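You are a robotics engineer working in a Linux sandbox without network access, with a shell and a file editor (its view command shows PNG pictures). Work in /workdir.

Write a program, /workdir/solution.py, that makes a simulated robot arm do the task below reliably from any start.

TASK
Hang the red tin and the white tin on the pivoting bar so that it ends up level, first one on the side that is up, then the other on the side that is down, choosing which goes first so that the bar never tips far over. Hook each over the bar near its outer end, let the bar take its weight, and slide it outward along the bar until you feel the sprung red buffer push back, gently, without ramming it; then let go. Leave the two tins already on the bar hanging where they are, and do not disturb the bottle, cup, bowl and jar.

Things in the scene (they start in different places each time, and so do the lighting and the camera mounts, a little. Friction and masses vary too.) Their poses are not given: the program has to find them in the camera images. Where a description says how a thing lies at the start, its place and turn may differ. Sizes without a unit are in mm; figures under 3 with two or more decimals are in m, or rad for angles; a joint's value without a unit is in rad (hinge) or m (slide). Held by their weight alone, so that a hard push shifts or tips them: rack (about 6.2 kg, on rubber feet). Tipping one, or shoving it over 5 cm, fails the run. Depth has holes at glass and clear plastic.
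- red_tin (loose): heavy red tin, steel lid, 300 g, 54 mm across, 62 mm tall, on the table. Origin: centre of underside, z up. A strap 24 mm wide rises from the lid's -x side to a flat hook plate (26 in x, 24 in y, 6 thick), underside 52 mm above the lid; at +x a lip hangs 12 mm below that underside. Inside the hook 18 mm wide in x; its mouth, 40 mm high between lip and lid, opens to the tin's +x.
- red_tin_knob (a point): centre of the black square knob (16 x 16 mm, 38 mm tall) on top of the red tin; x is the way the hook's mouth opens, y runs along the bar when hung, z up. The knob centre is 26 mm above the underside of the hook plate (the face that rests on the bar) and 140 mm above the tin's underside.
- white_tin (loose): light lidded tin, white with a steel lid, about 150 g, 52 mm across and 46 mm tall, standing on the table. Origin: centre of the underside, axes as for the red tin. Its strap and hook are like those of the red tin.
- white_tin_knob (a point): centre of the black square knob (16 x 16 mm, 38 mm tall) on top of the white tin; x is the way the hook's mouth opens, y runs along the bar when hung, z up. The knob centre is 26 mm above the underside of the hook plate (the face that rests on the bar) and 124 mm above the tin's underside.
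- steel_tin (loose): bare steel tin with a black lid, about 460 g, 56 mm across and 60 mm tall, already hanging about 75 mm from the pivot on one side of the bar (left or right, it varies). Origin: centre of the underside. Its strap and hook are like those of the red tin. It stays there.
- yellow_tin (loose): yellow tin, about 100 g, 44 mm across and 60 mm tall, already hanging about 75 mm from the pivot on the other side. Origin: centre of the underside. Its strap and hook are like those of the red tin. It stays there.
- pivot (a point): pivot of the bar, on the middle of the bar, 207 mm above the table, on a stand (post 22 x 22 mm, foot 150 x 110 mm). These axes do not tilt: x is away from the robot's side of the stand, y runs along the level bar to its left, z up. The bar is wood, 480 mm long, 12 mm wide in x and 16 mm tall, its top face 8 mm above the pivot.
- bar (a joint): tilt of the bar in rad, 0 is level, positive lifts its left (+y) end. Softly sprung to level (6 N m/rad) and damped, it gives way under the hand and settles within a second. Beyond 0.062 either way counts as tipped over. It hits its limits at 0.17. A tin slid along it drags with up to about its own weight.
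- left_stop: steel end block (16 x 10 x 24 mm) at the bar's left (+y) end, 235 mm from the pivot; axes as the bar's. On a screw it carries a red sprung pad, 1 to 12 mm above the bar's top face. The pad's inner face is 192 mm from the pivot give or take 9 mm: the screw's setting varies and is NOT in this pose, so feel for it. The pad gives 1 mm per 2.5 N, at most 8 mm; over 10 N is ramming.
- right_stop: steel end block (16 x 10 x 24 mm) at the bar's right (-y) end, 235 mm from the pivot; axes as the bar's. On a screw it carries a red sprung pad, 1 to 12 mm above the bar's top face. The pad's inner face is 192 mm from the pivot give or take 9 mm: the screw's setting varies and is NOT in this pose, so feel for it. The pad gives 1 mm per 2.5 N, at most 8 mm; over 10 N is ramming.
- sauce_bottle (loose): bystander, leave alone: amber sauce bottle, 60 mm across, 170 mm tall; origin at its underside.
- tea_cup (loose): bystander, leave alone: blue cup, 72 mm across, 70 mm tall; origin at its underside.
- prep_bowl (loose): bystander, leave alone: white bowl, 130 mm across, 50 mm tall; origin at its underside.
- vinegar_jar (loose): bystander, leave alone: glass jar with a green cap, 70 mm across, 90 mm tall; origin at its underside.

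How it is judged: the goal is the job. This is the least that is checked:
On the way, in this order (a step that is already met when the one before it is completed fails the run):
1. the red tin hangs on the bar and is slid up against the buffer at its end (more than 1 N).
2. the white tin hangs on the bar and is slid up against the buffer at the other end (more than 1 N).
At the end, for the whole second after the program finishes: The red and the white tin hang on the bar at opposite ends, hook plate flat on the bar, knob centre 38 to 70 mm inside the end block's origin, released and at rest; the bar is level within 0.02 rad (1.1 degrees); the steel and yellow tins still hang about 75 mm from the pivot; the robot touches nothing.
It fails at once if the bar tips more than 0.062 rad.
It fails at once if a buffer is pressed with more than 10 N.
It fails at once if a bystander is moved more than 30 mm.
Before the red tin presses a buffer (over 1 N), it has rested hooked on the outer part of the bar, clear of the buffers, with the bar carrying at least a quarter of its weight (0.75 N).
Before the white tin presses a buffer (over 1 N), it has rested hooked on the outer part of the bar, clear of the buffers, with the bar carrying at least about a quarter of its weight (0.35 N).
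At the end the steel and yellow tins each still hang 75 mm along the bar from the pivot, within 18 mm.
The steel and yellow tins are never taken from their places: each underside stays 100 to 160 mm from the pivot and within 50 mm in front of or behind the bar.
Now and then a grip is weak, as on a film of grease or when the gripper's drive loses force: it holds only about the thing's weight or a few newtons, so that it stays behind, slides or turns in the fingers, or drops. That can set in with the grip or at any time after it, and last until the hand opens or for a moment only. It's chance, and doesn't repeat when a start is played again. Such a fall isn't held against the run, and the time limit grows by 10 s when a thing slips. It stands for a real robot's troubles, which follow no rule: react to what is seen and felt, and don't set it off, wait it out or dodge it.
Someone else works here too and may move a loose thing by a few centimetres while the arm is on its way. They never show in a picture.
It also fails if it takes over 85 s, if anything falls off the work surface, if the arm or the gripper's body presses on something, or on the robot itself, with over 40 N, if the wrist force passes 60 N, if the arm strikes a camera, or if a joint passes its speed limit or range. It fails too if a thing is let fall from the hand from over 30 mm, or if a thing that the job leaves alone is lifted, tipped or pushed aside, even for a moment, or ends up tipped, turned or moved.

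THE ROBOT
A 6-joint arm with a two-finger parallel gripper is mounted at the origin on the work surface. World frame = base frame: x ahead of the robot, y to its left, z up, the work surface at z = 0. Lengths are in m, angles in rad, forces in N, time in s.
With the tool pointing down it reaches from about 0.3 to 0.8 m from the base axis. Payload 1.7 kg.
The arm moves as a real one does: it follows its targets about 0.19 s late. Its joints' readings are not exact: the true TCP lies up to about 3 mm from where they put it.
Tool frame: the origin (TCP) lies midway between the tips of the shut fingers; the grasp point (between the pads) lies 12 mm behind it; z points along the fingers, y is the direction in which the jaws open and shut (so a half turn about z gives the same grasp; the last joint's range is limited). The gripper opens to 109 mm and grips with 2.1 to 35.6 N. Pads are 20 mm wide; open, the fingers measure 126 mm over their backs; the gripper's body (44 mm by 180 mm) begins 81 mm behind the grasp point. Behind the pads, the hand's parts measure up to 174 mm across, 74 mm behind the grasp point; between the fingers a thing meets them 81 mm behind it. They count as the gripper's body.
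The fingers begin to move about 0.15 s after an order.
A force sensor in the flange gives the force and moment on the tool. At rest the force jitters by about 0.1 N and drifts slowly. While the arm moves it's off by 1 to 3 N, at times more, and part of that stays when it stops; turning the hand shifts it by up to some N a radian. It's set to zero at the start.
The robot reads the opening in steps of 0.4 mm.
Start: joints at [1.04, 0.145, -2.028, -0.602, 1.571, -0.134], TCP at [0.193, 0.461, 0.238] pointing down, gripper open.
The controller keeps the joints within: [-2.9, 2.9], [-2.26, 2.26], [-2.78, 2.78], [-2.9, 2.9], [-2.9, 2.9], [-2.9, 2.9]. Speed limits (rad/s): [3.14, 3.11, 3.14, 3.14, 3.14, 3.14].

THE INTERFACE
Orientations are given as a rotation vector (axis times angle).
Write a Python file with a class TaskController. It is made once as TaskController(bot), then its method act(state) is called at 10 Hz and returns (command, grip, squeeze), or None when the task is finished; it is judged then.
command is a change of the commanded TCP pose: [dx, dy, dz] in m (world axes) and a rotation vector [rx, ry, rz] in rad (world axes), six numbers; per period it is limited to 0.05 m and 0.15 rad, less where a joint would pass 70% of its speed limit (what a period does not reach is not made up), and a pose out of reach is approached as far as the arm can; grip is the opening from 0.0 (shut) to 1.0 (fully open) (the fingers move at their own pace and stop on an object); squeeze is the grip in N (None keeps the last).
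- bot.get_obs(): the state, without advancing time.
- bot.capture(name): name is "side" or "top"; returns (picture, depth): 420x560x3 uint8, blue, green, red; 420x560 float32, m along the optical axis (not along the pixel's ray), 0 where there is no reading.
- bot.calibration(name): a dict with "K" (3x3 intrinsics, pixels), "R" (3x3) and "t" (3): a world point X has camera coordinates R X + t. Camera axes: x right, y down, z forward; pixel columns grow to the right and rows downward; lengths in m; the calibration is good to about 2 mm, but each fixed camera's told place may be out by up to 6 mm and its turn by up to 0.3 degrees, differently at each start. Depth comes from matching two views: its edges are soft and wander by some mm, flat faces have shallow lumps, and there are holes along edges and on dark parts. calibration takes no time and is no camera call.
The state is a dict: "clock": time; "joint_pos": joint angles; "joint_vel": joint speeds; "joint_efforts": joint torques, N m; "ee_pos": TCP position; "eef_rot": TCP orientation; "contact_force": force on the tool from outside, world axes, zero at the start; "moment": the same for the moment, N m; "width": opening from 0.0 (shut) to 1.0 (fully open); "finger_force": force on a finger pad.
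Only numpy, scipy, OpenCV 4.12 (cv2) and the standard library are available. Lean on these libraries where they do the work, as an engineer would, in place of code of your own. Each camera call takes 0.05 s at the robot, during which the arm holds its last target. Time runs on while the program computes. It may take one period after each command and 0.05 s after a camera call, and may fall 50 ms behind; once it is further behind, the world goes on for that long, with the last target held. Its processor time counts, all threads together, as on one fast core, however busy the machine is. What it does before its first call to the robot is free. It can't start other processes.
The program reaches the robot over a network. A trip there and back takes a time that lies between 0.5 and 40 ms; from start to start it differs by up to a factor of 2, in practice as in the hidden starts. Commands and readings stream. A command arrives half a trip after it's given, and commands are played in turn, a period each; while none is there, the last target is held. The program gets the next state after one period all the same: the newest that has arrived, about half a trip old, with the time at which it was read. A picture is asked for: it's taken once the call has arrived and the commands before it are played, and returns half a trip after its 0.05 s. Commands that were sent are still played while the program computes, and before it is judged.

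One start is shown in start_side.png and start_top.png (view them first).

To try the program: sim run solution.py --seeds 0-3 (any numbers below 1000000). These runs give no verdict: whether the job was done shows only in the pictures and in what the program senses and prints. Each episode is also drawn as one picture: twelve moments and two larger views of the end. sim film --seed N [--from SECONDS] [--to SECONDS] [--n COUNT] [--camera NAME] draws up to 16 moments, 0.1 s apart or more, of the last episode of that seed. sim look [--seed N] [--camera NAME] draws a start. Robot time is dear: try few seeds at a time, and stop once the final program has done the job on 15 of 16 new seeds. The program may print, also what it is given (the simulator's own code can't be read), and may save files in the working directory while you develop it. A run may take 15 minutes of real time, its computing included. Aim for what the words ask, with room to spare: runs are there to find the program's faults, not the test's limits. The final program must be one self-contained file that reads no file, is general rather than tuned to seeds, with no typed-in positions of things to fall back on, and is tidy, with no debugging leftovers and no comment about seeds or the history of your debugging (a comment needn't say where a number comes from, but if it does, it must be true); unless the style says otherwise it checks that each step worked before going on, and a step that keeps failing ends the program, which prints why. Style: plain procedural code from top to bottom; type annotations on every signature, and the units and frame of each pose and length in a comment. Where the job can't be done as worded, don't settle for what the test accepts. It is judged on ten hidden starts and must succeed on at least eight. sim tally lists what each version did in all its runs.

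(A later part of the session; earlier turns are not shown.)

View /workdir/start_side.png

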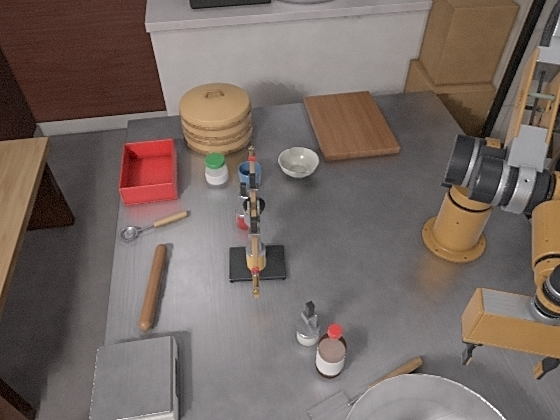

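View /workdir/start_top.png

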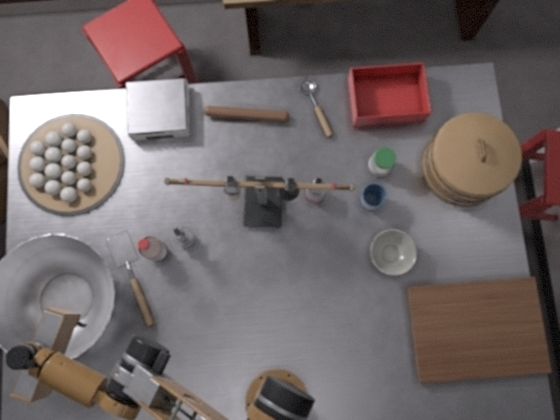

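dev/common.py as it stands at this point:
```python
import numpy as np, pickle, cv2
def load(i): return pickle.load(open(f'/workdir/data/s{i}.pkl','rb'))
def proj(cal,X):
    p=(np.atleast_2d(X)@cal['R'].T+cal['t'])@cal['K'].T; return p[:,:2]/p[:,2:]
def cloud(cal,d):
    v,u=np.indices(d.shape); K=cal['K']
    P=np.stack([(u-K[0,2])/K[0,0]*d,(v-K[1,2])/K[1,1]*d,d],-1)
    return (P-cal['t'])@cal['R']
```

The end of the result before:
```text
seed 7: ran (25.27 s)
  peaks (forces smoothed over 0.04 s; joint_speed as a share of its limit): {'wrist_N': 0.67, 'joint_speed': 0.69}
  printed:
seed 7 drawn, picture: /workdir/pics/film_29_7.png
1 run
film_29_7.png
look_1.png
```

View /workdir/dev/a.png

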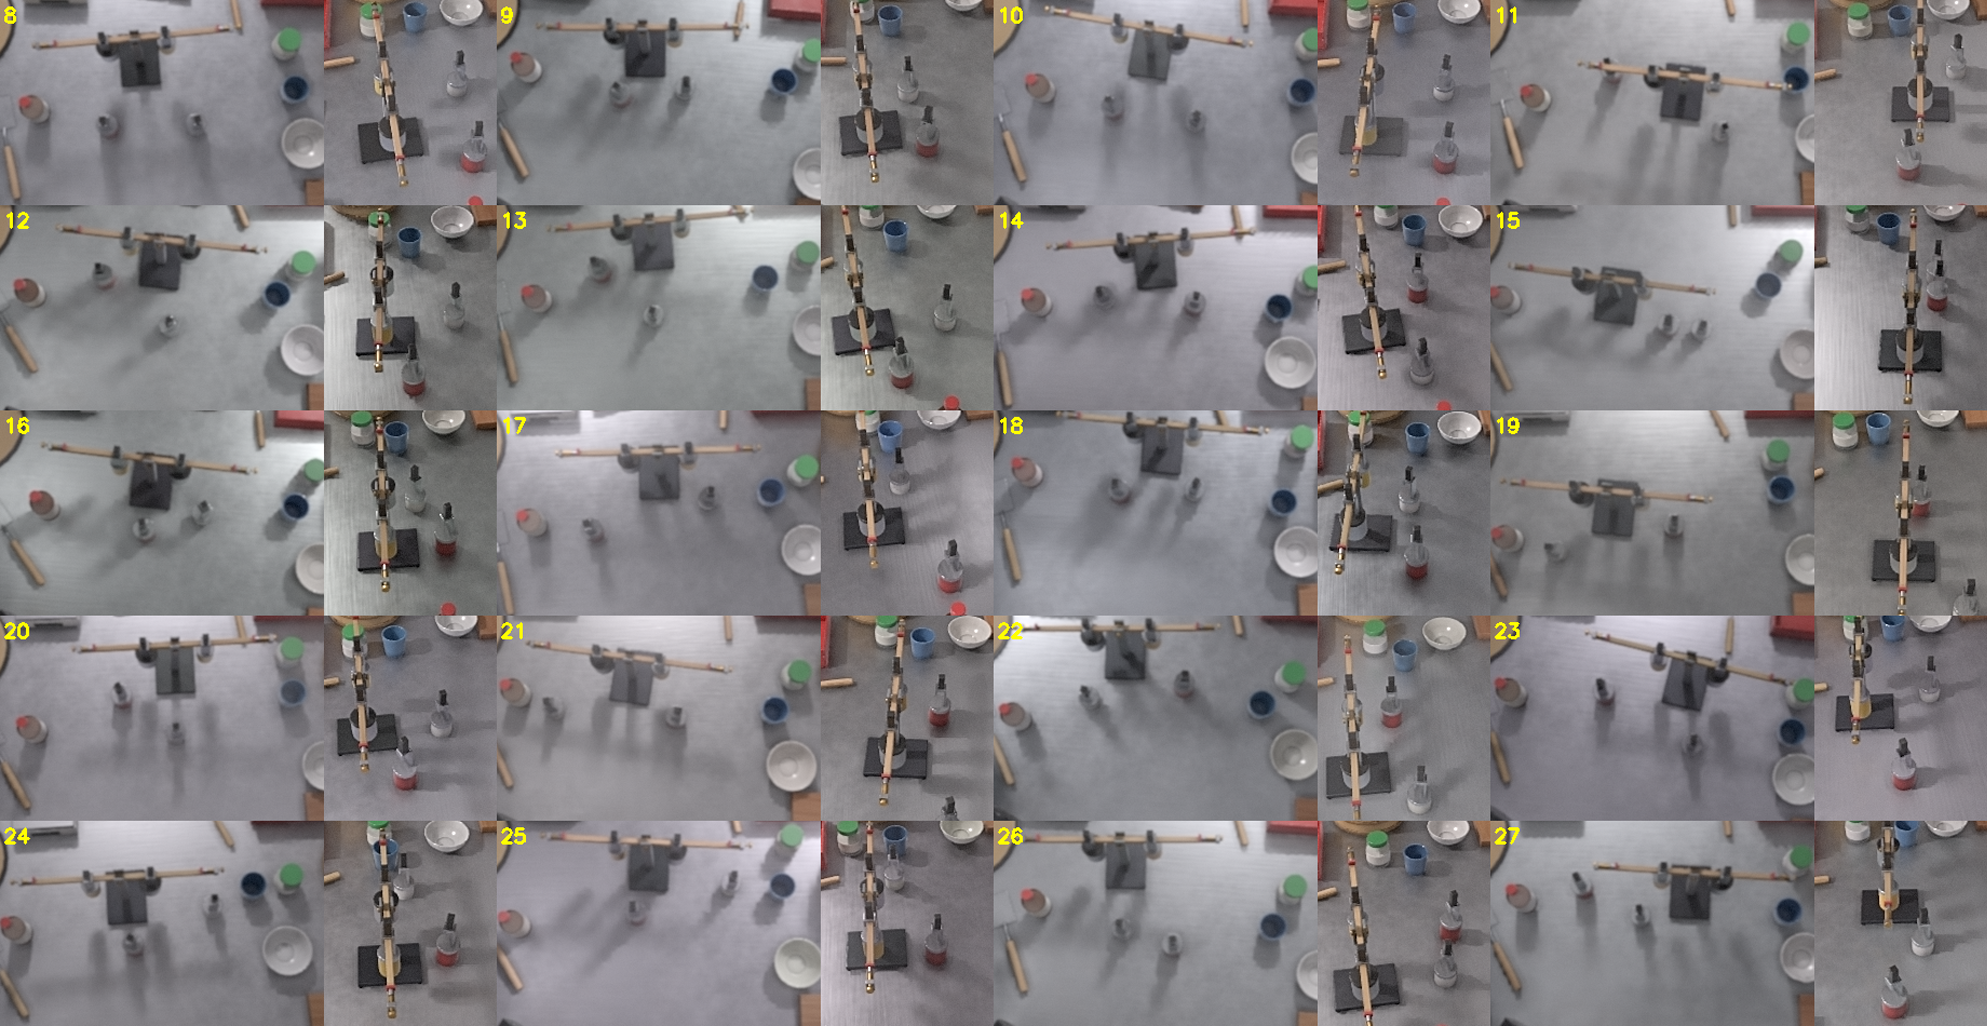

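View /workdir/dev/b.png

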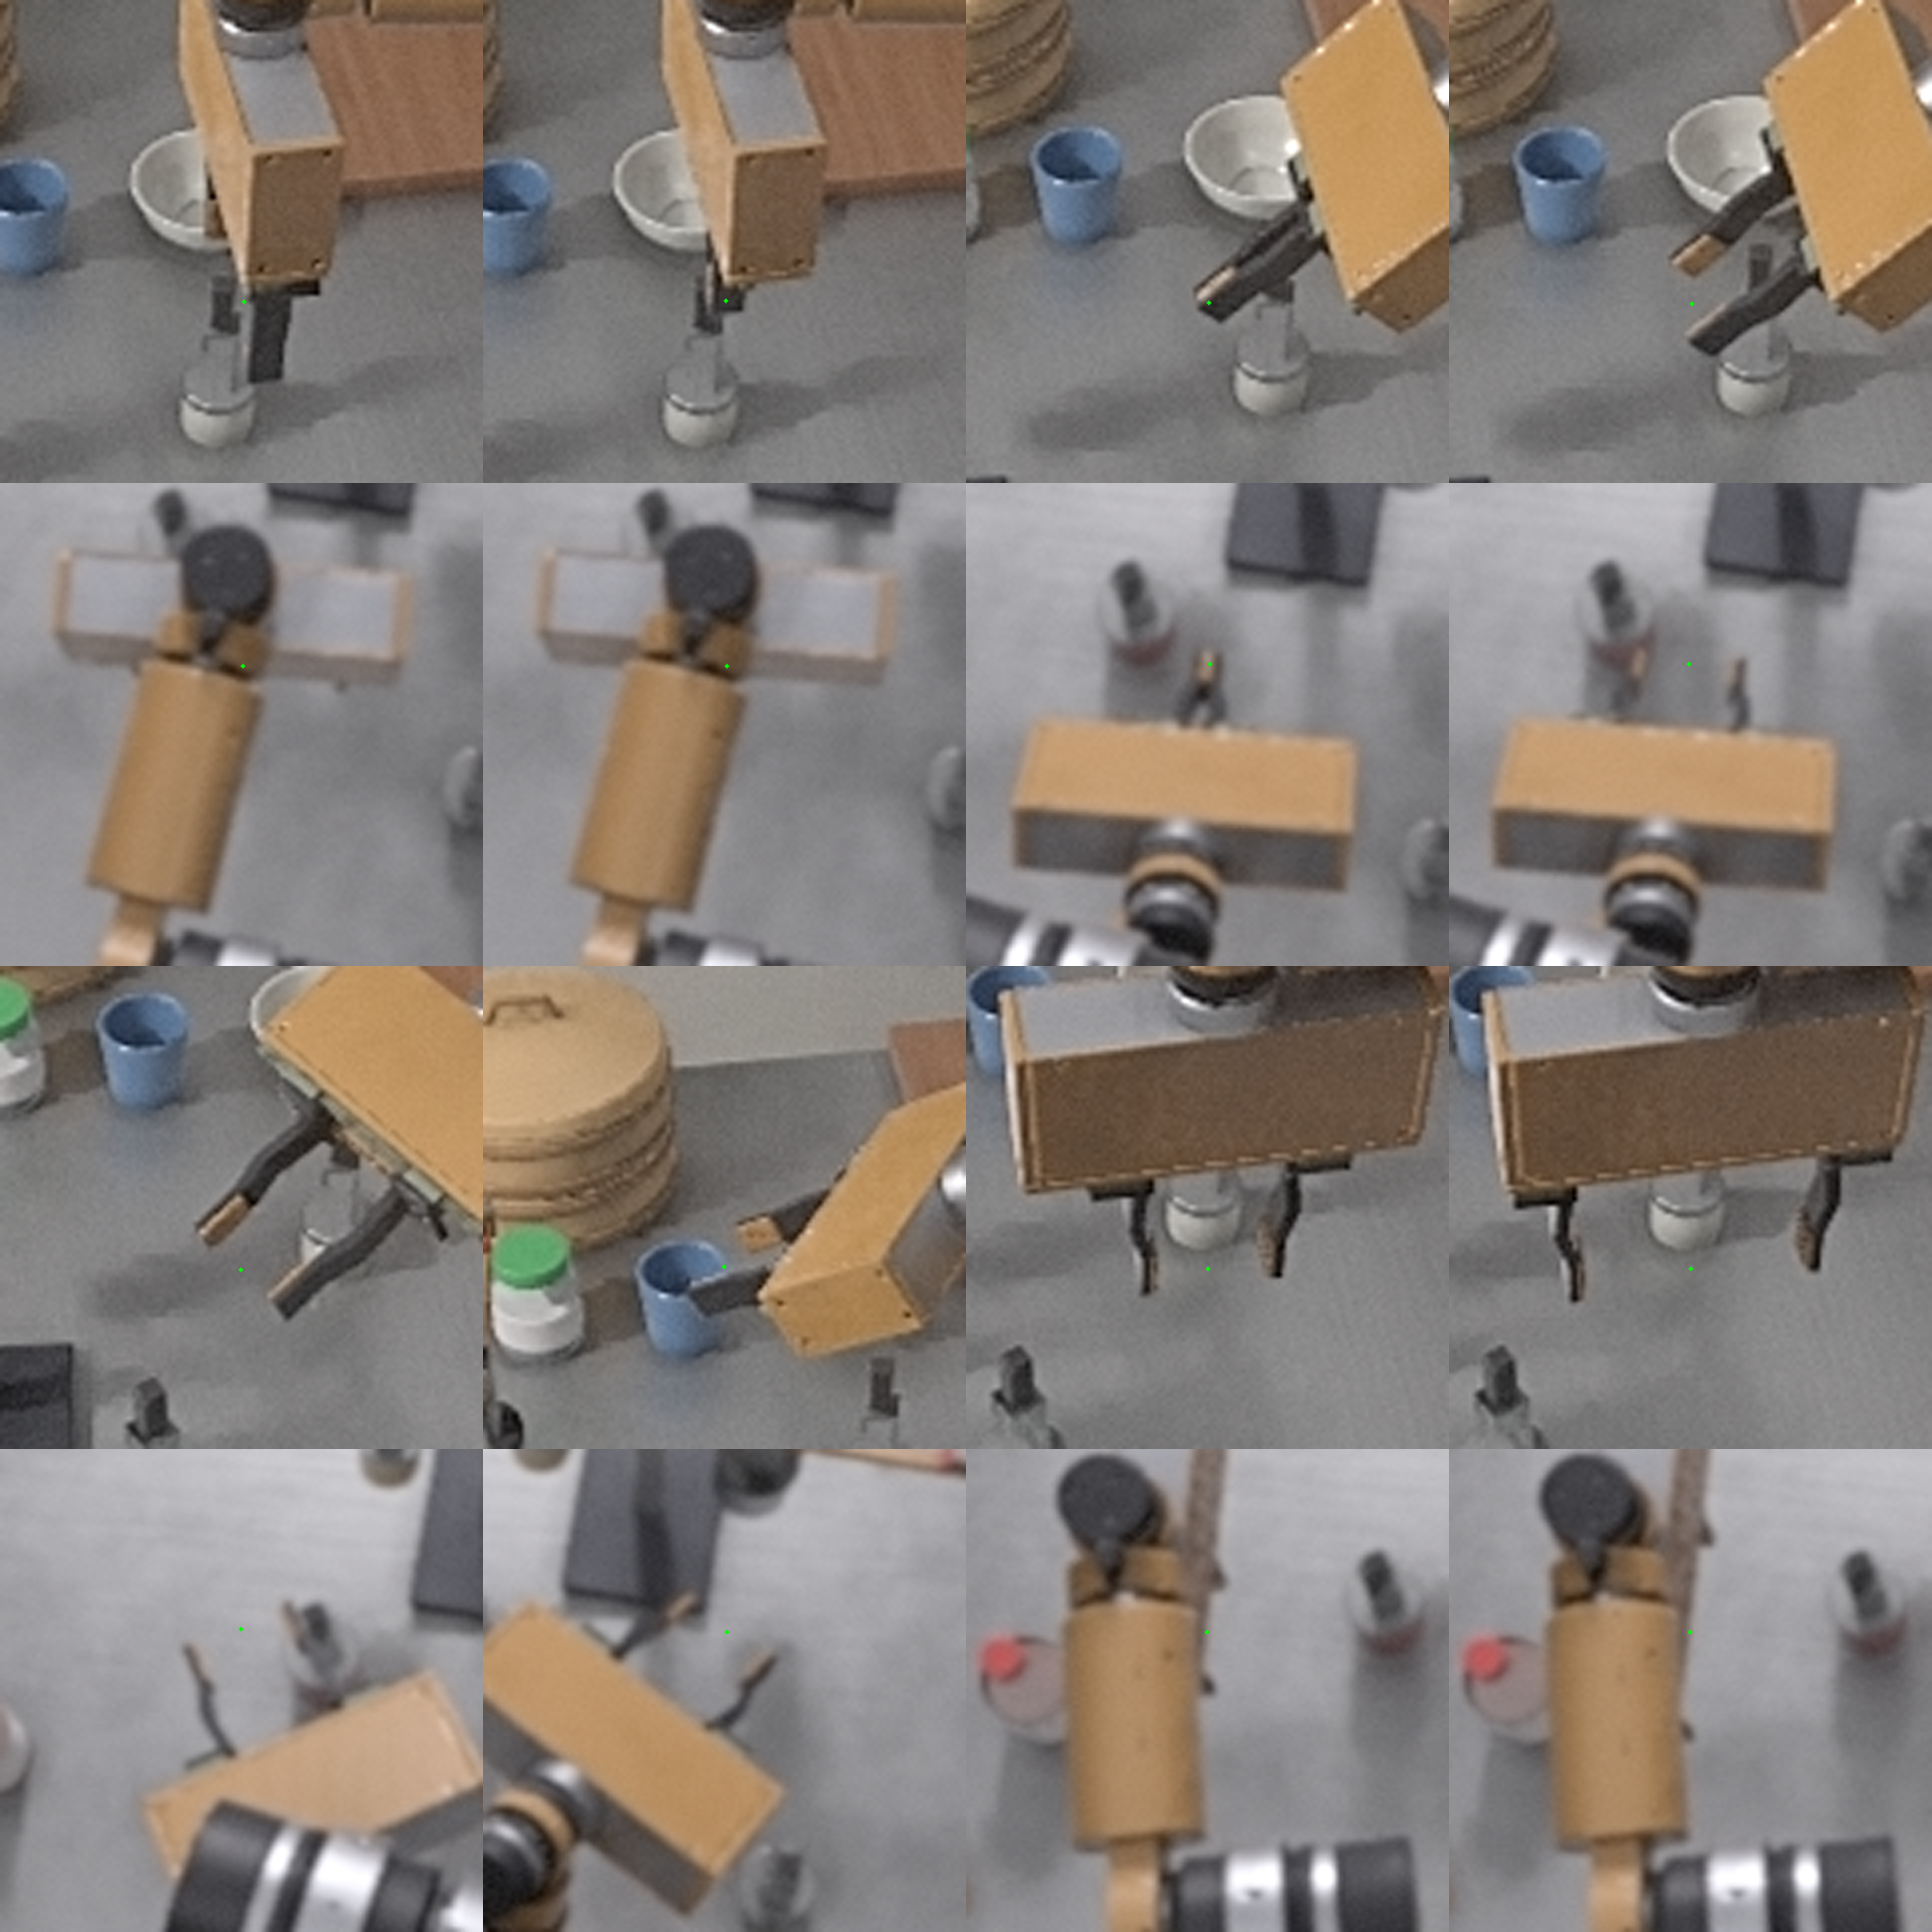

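```bash
cd /workdir/dev; cat > v4.py <<'E'
from common import *
from scipy.spatial.transform import Rotation as Ro
from scipy.optimize import least_squares
np.set_printoptions(precision=3,suppress=True,linewidth=200)
L=pickle.load(open('../data/e7.pkl','rb'))['log']
for l in L[::3]: print('%.2f'%l['clock'],l['ee_pos'],(l['ee_pos']-l['cmd'])*1e3,l['contact_force'].round(2),l['moment'],'%.3f'%l['width'],l['joint_pos'].round(2))
E
python3 v4.py
```

View /workdir/pics/film_29_7.png

```text
0.00 [0.193 0.461 0.238] [0. 0. 0.] [0. 0. 0.] [ 0.005 -0.002 -0.005] 1.001 [ 1.04  0.15 -2.03 -0.6   1.57 -0.13]
0.43 [0.194 0.458 0.241] [-10.85    9.939 -16.559] [-0.38 -0.47 -1.41] [-0.001  0.022 -0.004] 1.001 [ 1.03  0.13 -2.03 -0.59  1.57 -0.14]
0.73 [0.214 0.439 0.272] [-16.295  17.862 -25.684] [-1.75  0.53 -0.52] [0.018 0.013 0.008] 1.001 [ 0.98  0.06 -1.99 -0.48  1.57 -0.19]
1.03 [0.238 0.414 0.311] [-10.902  12.688 -16.637] [-0.8  -1.06  0.09] [-0.008 -0.007  0.008] 1.001 [ 0.91 -0.02 -1.93 -0.34  1.57 -0.26]
1.33 [0.25  0.4   0.329] [-5.003 11.644  0.833] [-0.56  0.47 -0.08] [0.014 0.011 0.008] 1.001 [ 0.87 -0.05 -1.89 -0.27  1.57 -0.3 ]
1.63 [0.262 0.373 0.327] [-14.945  35.962   5.269] [-1.3   0.64 -0.3 ] [0.029 0.024 0.009] 1.001 [ 0.81 -0.09 -1.93 -0.27  1.57 -0.28]
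1.93 [0.287 0.312 0.319] [-22.517  52.351   6.978] [ 1.54  1.79 -1.78] [0.012 0.002 0.005] 1.001 [ 0.67 -0.18 -2.03 -0.28  1.57 -0.25]
2.23 [0.323 0.229 0.309] [-24.975  59.257   8.161] [-1.31 -0.49 -0.15] [-0.019  0.004  0.007] 1.001 [ 0.45 -0.25 -2.12 -0.29  1.57 -0.23]
2.53 [0.36  0.142 0.299] [-23.355  55.322   8.522] [ 0.43 -1.74  0.36] [-0.059 -0.007 -0.004] 1.001 [ 0.2  -0.27 -2.17 -0.33  1.57 -0.21]
2.83 [0.391 0.064 0.29 ] [-18.29   40.187   6.884] [-0.73 -2.58 -0.21] [-0.071 -0.008 -0.012] 1.001 [-0.01 -0.23 -2.18 -0.38  1.57 -0.19]
3.13 [0.411 0.014 0.281] [-9.252 14.088  1.175] [ 0.2  -3.66 -0.78] [-0.093  0.014 -0.017] 1.001 [-0.13 -0.17 -2.17 -0.42  1.57 -0.17]
3.43 [0.419 0.001 0.281] [-1.025  1.401  0.628] [-0.67 -2.79  0.04] [-0.078  0.012 -0.019] 1.001 [-0.16 -0.15 -2.16 -0.43  1.57 -0.16]
3.73 [0.42  0.001 0.281] [-0.013  0.693  0.847] [-1.11 -3.16 -0.42] [-0.074  0.033 -0.025] 1.001 [-0.16 -0.15 -2.15 -0.44  1.57 -0.16]
4.17 [0.42  0.    0.281] [0.206 0.408 0.817] [-1.   -2.95 -0.2 ] [-0.07   0.031 -0.016] 0.865 [-0.16 -0.15 -2.15 -0.44  1.57 -0.16]
4.47 [0.42  0.    0.281] [0.225 0.391 0.823] [-0.88 -3.04 -0.42] [-0.073  0.025 -0.022] 0.438 [-0.16 -0.15 -2.15 -0.44  1.57 -0.16]
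4.78 [0.42  0.    0.281] [0.231 0.39  0.826] [-1.02 -2.93 -0.28] [-0.073  0.028 -0.021] 0.027 [-0.16 -0.15 -2.15 -0.44  1.57 -0.16]
5.08 [0.42  0.    0.281] [0.232 0.389 0.827] [-0.89 -2.65 -0.31] [-0.071  0.035 -0.019] 0.003 [-0.16 -0.15 -2.15 -0.44  1.57 -0.16]
5.38 [0.42  0.    0.281] [0.232 0.389 0.826] [-1.25 -2.99 -0.27] [-0.069  0.028 -0.016] 0.003 [-0.16 -0.15 -2.15 -0.44  1.57 -0.16]
5.67 [0.42  0.    0.281] [0.231 0.389 0.825] [-1.03 -2.71 -0.37] [-0.072  0.029 -0.016] 0.003 [-0.16 -0.15 -2.15 -0.44  1.57 -0.16]
6.12 [0.42  0.    0.281] [ 0.231 -0.451  0.825] [-1.11 -3.11 -0.23] [-0.07   0.027 -0.02 ] 0.003 [-0.16 -0.15 -2.15 -0.44  1.57 -0.16]
6.42 [0.42  0.001 0.281] [ 0.232 -2.551  0.826] [-1.02 -2.95  0.1 ] [-0.078  0.025 -0.023] 0.003 [-0.16 -0.15 -2.15 -0.44  1.57 -0.15]
6.72 [0.42  0.004 0.281] [ 0.211 -2.176  0.827] [-0.17 -3.21  0.16] [-0.072  0.003 -0.034] 0.003 [-0.15 -0.15 -2.15 -0.44  1.57 -0.15]
7.02 [0.42  0.008 0.281] [ 0.151 -2.31   0.827] [-0.48 -3.47  0.35] [-0.087  0.007 -0.031] 0.003 [-0.14 -0.15 -2.15 -0.44  1.57 -0.14]
7.32 [0.42  0.012 0.281] [ 0.295 -2.52   0.775] [-0.04 -3.1   0.42] [-0.075 -0.001 -0.03 ] 0.003 [-0.13 -0.15 -2.15 -0.44  1.57 -0.13]
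7.62 [0.42  0.017 0.281] [ 0.138 -2.476  0.773] [-0.22 -3.25  0.19] [-0.071  0.004 -0.03 ] 0.003 [-0.12 -0.15 -2.15 -0.44  1.57 -0.12]
7.92 [0.42  0.021 0.281] [ 0.468 -2.256  0.967] [-0.51 -3.41  0.16] [-0.087  0.017 -0.03 ] 0.003 [-0.11 -0.15 -2.15 -0.44  1.57 -0.11]
8.22 [0.42  0.025 0.281] [ 0.364 -1.749  0.93 ] [-0.35 -3.97 -0.37] [-0.094  0.019 -0.039] 0.003 [-0.1  -0.15 -2.15 -0.44  1.57 -0.1 ]
8.52 [0.42  0.028 0.281] [ 0.325 -1.015  0.906] [-0.29 -3.92  0.2 ] [-0.09   0.007 -0.036] 0.003 [-0.09 -0.14 -2.15 -0.44  1.57 -0.09]
8.82 [0.42  0.03  0.281] [ 0.307 -0.049  0.89 ] [-0.33 -3.7  -0.09] [-0.093  0.006 -0.039] 0.003 [-0.09 -0.14 -2.15 -0.44  1.57 -0.09]
9.12 [0.42  0.03  0.281] [0.301 0.381 0.888] [-0.27 -3.56 -0.18] [-0.082  0.013 -0.033] 0.003 [-0.09 -0.14 -2.15 -0.44  1.57 -0.09]
9.42 [0.42  0.03  0.281] [0.302 0.396 0.888] [-0.46 -3.47 -0.41] [-0.081  0.013 -0.038] 0.003 [-0.09 -0.14 -2.15 -0.44  1.57 -0.09]
9.72 [0.421 0.03  0.281] [0.843 0.359 5.141] [-0.6  -3.65 -0.08] [-0.091  0.024 -0.033] 0.003 [-0.09 -0.14 -2.15 -0.44  1.57 -0.09]
10.02 [0.421 0.03  0.274] [0.882 0.358 7.3  ] [-0.1 -2.3  0.4] [-0.066  0.002 -0.027] 0.003 [-0.09 -0.13 -2.17 -0.47  1.57 -0.09]
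10.32 [0.42  0.03  0.265] [0.337 0.408 4.761] [-0.54 -3.04 -0.04] [-0.074  0.005 -0.027] 0.003 [-0.09 -0.12 -2.19 -0.5   1.57 -0.09]
10.62 [0.42  0.03  0.261] [0.242 0.414 1.149] [-0.09 -2.61  0.76] [-0.065 -0.004 -0.023] 0.003 [-0.09 -0.11 -2.2  -0.52  1.57 -0.09]
10.92 [0.42  0.03  0.261] [0.274 0.411 0.946] [-0.15 -2.74  0.38] [-0.063 -0.006 -0.026] 0.003 [-0.09 -0.11 -2.2  -0.52  1.57 -0.09]
11.22 [0.421 0.03  0.261] [-1.724  1.832  0.843] [-0.69 -3.23  0.41] [-0.066  0.007 -0.03 ] 0.003 [-0.09 -0.11 -2.21 -0.53  1.57 -0.09]
11.52 [0.427 0.029 0.259] [-6.401  6.489 -0.893] [-0.99 -2.93 -0.38] [-0.067  0.06  -0.039] 0.003 [-0.09 -0.11 -2.29 -0.69  1.58 -0.1 ]
11.82 [0.44  0.021 0.262] [-7.541  7.954  1.594] [-1.67 -3.25 -0.  ] [-0.054  0.199 -0.029] 0.003 [-0.12 -0.07 -2.46 -1.11  1.61 -0.12]
12.12 [0.455 0.013 0.261] [-6.401  7.472  1.242] [-1.77 -2.16  1.32] [-0.031  0.31  -0.036] 0.003 [-0.16  0.15 -2.62 -1.72  1.65 -0.14]
12.42 [0.466 0.005 0.259] [-3.534  5.086 -0.708] [-2.33 -2.96  0.94] [-0.031  0.407 -0.042] 0.003 [-0.19  0.48 -2.69 -2.3   1.7  -0.15]
12.72 [0.47  0.002 0.258] [-0.331  2.457 -1.736] [-2.57 -2.33  1.17] [-0.008  0.436 -0.038] 0.003 [-0.21  0.64 -2.7  -2.54  1.72 -0.15]
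13.02 [0.47  0.001 0.262] [-0.006  1.125  1.628] [-2.51 -2.82  0.77] [-0.021  0.446 -0.042] 0.003 [-0.21  0.65 -2.7  -2.56  1.72 -0.15]
13.46 [0.47  0.001 0.261] [-0.004  0.584  0.774] [-2.58 -2.96  1.03] [-0.017  0.431 -0.047] 0.020 [-0.22  0.65 -2.7  -2.56  1.72 -0.15]
13.76 [0.47  0.001 0.261] [-0.006  0.566  0.694] [-2.61 -3.31  1.01] [-0.019  0.434 -0.038] 0.424 [-0.22  0.65 -2.7  -2.56  1.72 -0.15]
14.06 [0.47  0.001 0.261] [-0.006  0.564  0.682] [-2.46 -2.93  0.94] [-0.017  0.437 -0.046] 0.499 [-0.22  0.65 -2.7  -2.56  1.72 -0.15]
14.36 [0.47  0.001 0.261] [0.001 0.628 0.687] [-2.67 -3.27  1.15] [-0.017  0.43  -0.05 ] 0.499 [-0.22  0.65 -2.7  -2.56  1.72 -0.15]
14.80 [0.47  0.003 0.262] [ 0.436 -7.278  2.028] [-2.79 -3.27  1.39] [-0.036  0.439 -0.063] 0.499 [-0.22  0.66 -2.7  -2.59  1.74 -0.16]
15.10 [0.47  0.019 0.261] [  0.472 -16.085   1.382] [-2.15 -3.55  2.08] [-0.069  0.453 -0.074] 0.499 [-0.22  0.78 -2.7  -2.75  1.82 -0.19]
15.40 [0.476 0.045 0.263] [  5.978 -19.352   2.974] [-2.67 -2.73  0.76] [-0.138  0.5   -0.035] 0.499 [-0.23  0.89 -2.66 -2.89  1.96 -0.25]
15.70 [0.491 0.072 0.276] [ 20.51  -17.693  15.807] [-1.62 -3.97 -0.06] [-0.198  0.491 -0.026] 0.499 [-0.23  0.92 -2.57 -2.9   2.1  -0.3 ]
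16.00 [0.5   0.09  0.283] [ 30.053 -10.32   22.621] [-3.58 -2.77  1.09] [-0.252  0.485 -0.023] 0.499 [-0.23  0.95 -2.49 -2.9   2.2  -0.33]
16.30 [0.503 0.096 0.286] [32.603 -4.444 25.511] [-2.99 -3.71  0.43] [-0.262  0.479 -0.007] 0.499 [-0.22  0.96 -2.47 -2.9   2.23 -0.34]
16.60 [0.503 0.097 0.286] [32.716 -3.463 25.862] [-2.71 -3.79  0.38] [-0.272  0.483 -0.011] 0.499 [-0.22  0.96 -2.47 -2.9   2.23 -0.34]
17.04 [0.504 0.094 0.285] [33.653  6.405 25.029] [-2.93 -3.33  0.5 ] [-0.265  0.487  0.008] 0.499 [-0.22  0.96 -2.47 -2.9   2.22 -0.33]
17.34 [0.507 0.076 0.288] [37.165 18.967 27.568] [-2.25 -3.11  0.89] [-0.208  0.502  0.001] 0.499 [-0.22  0.94 -2.48 -2.9   2.13 -0.28]
17.64 [0.51 0.04 0.29] [39.535 24.955 29.703] [-2.   -3.37  0.18] [-0.109  0.531 -0.025] 0.499 [-0.22  0.91 -2.5  -2.9   1.96 -0.18]
17.94 [ 0.51  -0.005  0.29 ] [39.789 24.409 30.473] [-2.31 -1.94  0.9 ] [ 0.006  0.524 -0.046] 0.499 [-0.22  0.86 -2.52 -2.86  1.74 -0.06]
18.24 [ 0.508 -0.048  0.289] [38.354 20.805 29.169] [-2.97 -2.29  1.78] [ 0.119  0.497 -0.064] 0.499 [-0.21  0.8  -2.51 -2.75  1.53  0.06]
18.54 [ 0.508 -0.083  0.29 ] [38.109 11.592 29.542] [-3.94 -2.06  1.72] [ 0.202  0.438 -0.084] 0.499 [-0.2   0.74 -2.49 -2.62  1.36  0.17]
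18.84 [ 0.508 -0.101  0.29 ] [38.278 -1.462 29.846] [-2.96 -1.95  1.61] [ 0.241  0.422 -0.078] 0.499 [-0.2   0.7  -2.47 -2.53  1.27  0.23]
19.14 [ 0.509 -0.104  0.29 ] [38.694 -4.068 29.778] [-3.83 -2.82  0.21] [ 0.259  0.431 -0.101] 0.499 [-0.2   0.7  -2.46 -2.51  1.26  0.24]
19.58 [ 0.509 -0.104  0.29 ] [39.06  -5.345 29.938] [-3.79 -2.61  0.26] [ 0.26   0.431 -0.082] 0.499 [-0.2   0.7  -2.46 -2.51  1.26  0.24]
19.88 [ 0.509 -0.099  0.291] [ 42.228 -15.948  29.875] [-3.45 -2.03  0.69] [ 0.24   0.432 -0.105] 0.499 [-0.2   0.68 -2.47 -2.5   1.28  0.2 ]
20.18 [ 0.505 -0.078  0.292] [ 44.242 -25.449  28.66 ] [-1.81 -2.17  1.36] [ 0.178  0.427 -0.093] 0.499 [-0.2   0.6  -2.52 -2.42  1.37  0.04]
20.48 [ 0.498 -0.044  0.295] [ 46.032 -31.835  27.986] [-3.27 -3.34  1.44] [ 0.092  0.413 -0.063] 0.499 [-0.18  0.43 -2.55 -2.19  1.48 -0.21]
20.78 [ 0.489 -0.002  0.296] [ 45.013 -34.333  25.625] [-1.   -2.7   1.98] [ 0.021  0.362 -0.029] 0.499 [-0.14  0.19 -2.53 -1.76  1.58 -0.51]
21.08 [0.48  0.043 0.3  ] [ 45.122 -33.556  26.317] [-0.34 -1.88  0.45] [-0.032  0.286  0.002] 0.499 [-0.07 -0.   -2.4  -1.26  1.61 -0.81]
21.38 [0.471 0.085 0.304] [ 43.815 -28.646  26.79 ] [-0.31 -0.05  0.82] [-0.035  0.17   0.006] 0.499 [ 0.02 -0.06 -2.22 -0.83  1.6  -1.06]
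21.68 [0.463 0.119 0.31 ] [ 41.319 -20.845  30.663] [-0.11 -0.57  1.55] [-0.012  0.079  0.011] 0.499 [ 0.11 -0.05 -2.04 -0.52  1.57 -1.24]
21.98 [0.459 0.14  0.311] [38.518 -9.565 31.248] [-0.33  1.3  -0.38] [0.035 0.026 0.008] 0.499 [ 0.17 -0.01 -1.92 -0.35  1.54 -1.35]
22.28 [0.458 0.145 0.311] [38.234 -4.569 30.528] [-0.74  0.11  0.02] [0.038 0.015 0.004] 0.499 [ 0.19  0.01 -1.89 -0.31  1.53 -1.38]
22.58 [0.459 0.146 0.31 ] [38.698 -4.325 30.105] [-0.87  0.62  0.17] [0.044 0.014 0.001] 0.499 [ 0.19  0.01 -1.89 -0.3   1.53 -1.38]
23.02 [0.459 0.146 0.31 ] [38.829 -4.189 30.054] [-0.75  0.77  0.01] [0.043 0.01  0.002] 0.634 [ 0.19  0.01 -1.89 -0.3   1.53 -1.38]
23.32 [0.459 0.146 0.31 ] [38.842 -4.183 30.058] [-0.53  0.53  0.14] [0.033 0.007 0.002] 0.991 [ 0.19  0.01 -1.89 -0.3   1.53 -1.38]
23.62 [0.459 0.146 0.31 ] [38.844 -4.182 30.059] [-0.51  0.81 -0.14] [0.04  0.009 0.003] 1.001 [ 0.19  0.01 -1.89 -0.3   1.53 -1.38]
```

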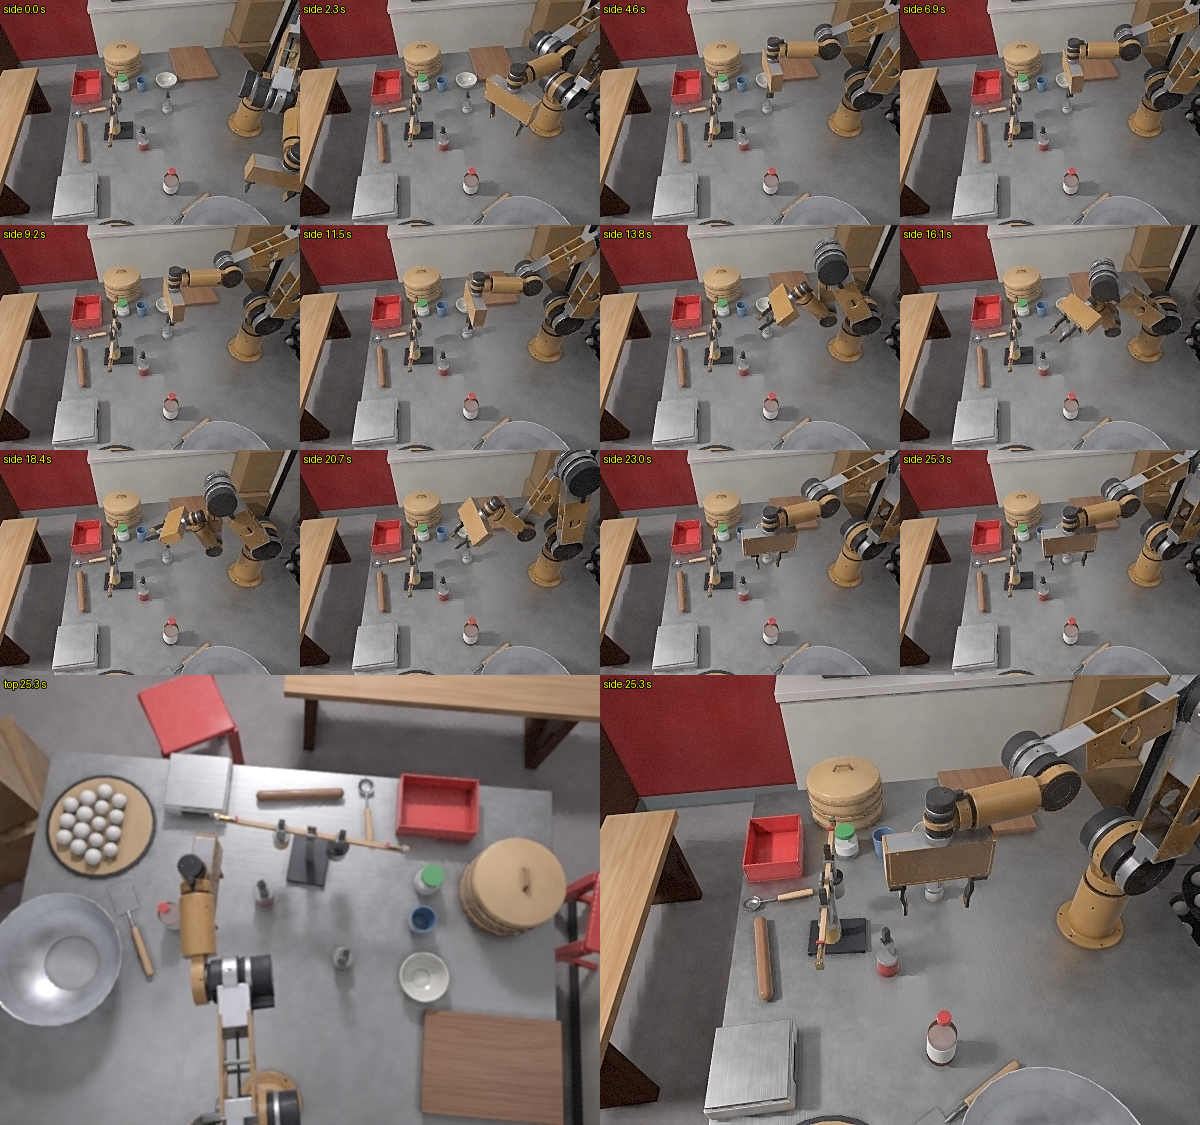

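```bash
cd /workdir/dev; cat > kin.py <<'E'
from common import *
from scipy.spatial.transform import Rotation as Ro
from scipy.optimize import least_squares
import itertools
np.set_printoptions(precision=4,suppress=True,linewidth=200)
L=pickle.load(open('../data/e7.pkl','rb'))['log']
Q=np.array([l['joint_pos'] for l in L]);P=np.array([l['ee_pos'] for l in L]);RR=Ro.from_rotvec([l['eef_rot'] for l in L])
E_=np.eye(3)
best=[]
for s2,s3,s4,s5,s6 in itertools.product((1,-1),repeat=5):
  for o5 in (0,1,2,3):
   for o4 in (0,1,2,3):
    Rs=[Ro.from_rotvec(np.outer(Q[:,0],E_[2]))]
    a=s2*Q[:,1]+s3*Q[:,2]+s4*Q[:,3]+o4*np.pi/2
    R=Rs[0]*Ro.from_rotvec(np.outer(a,E_[1]))*Ro.from_rotvec(np.outer(s5*Q[:,4]+o5*np.pi/2,E_[0]))*Ro.from_rotvec(np.outer(s6*Q[:,5],E_[2]))
    D=R.inv()*RR; m=D.mean(); e=(D*m.inv()).magnitude().max()
    best.append((e,s2,s3,s4,s5,s6,o4,o5,m.as_rotvec().round(3).tolist()))
best.sort(key=lambda b:b[0])
for b in best[:6]: print(b)
_,s2,s3,s4,s5,s6,o4,o5,_=best[0]
R1=Ro.from_rotvec(np.outer(Q[:,0],E_[2])); ry=lambda a:Ro.from_rotvec(np.outer(a,E_[1]))
R2=R1*ry(s2*Q[:,1]);R3=R2*ry(s3*Q[:,2]);R4=R3*ry(s4*Q[:,3]+o4*np.pi/2)
cols=[np.tile(E_[2],(len(Q),1)),R1.apply(E_[0]),R1.apply(E_[1]),R2.apply(E_[0]),R2.apply(E_[2]),R3.apply(E_[0]),R3.apply(E_[2]),R4.apply(E_[0]),R4.apply(E_[2]),RR.apply(E_[2]),RR.apply(E_[0]),RR.apply(E_[1])]
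A=np.stack([c.ravel() for c in cols],1); x=np.linalg.lstsq(A,P.ravel(),rcond=None)[0]; print(x,abs(A@x-P.ravel()).max())
E
python3 kin.py
```

```text
(np.float64(1.1725675732145726e-15), 1, -1, 1, -1, -1, 1, 3, [-0.0, 3.142, 0.0])
(np.float64(1.1760334051614959e-15), 1, -1, 1, -1, 1, 1, 1, [0.0, 0.0, 3.142])
(np.float64(1.3517627943397431e-15), 1, -1, 1, 1, 1, 3, 1, [-0.0, -0.0, -0.0])
(np.float64(1.3700455278741509e-15), 1, -1, 1, 1, -1, 3, 3, [-3.142, -0.0, 0.0])
(np.float64(0.830031435926053), 1, 1, 1, 1, 1, 2, 1, [-0.098, 0.092, 0.028])
(np.float64(0.8300314359260531), 1, 1, 1, 1, -1, 2, 3, [3.04, -0.042, 0.141])
[ 0.2706 -0.      0.0668  0.      0.3608  0.      0.2908 -0.2037  0.      0.2244  0.      0.    ] 7.494005416219807e-16
```

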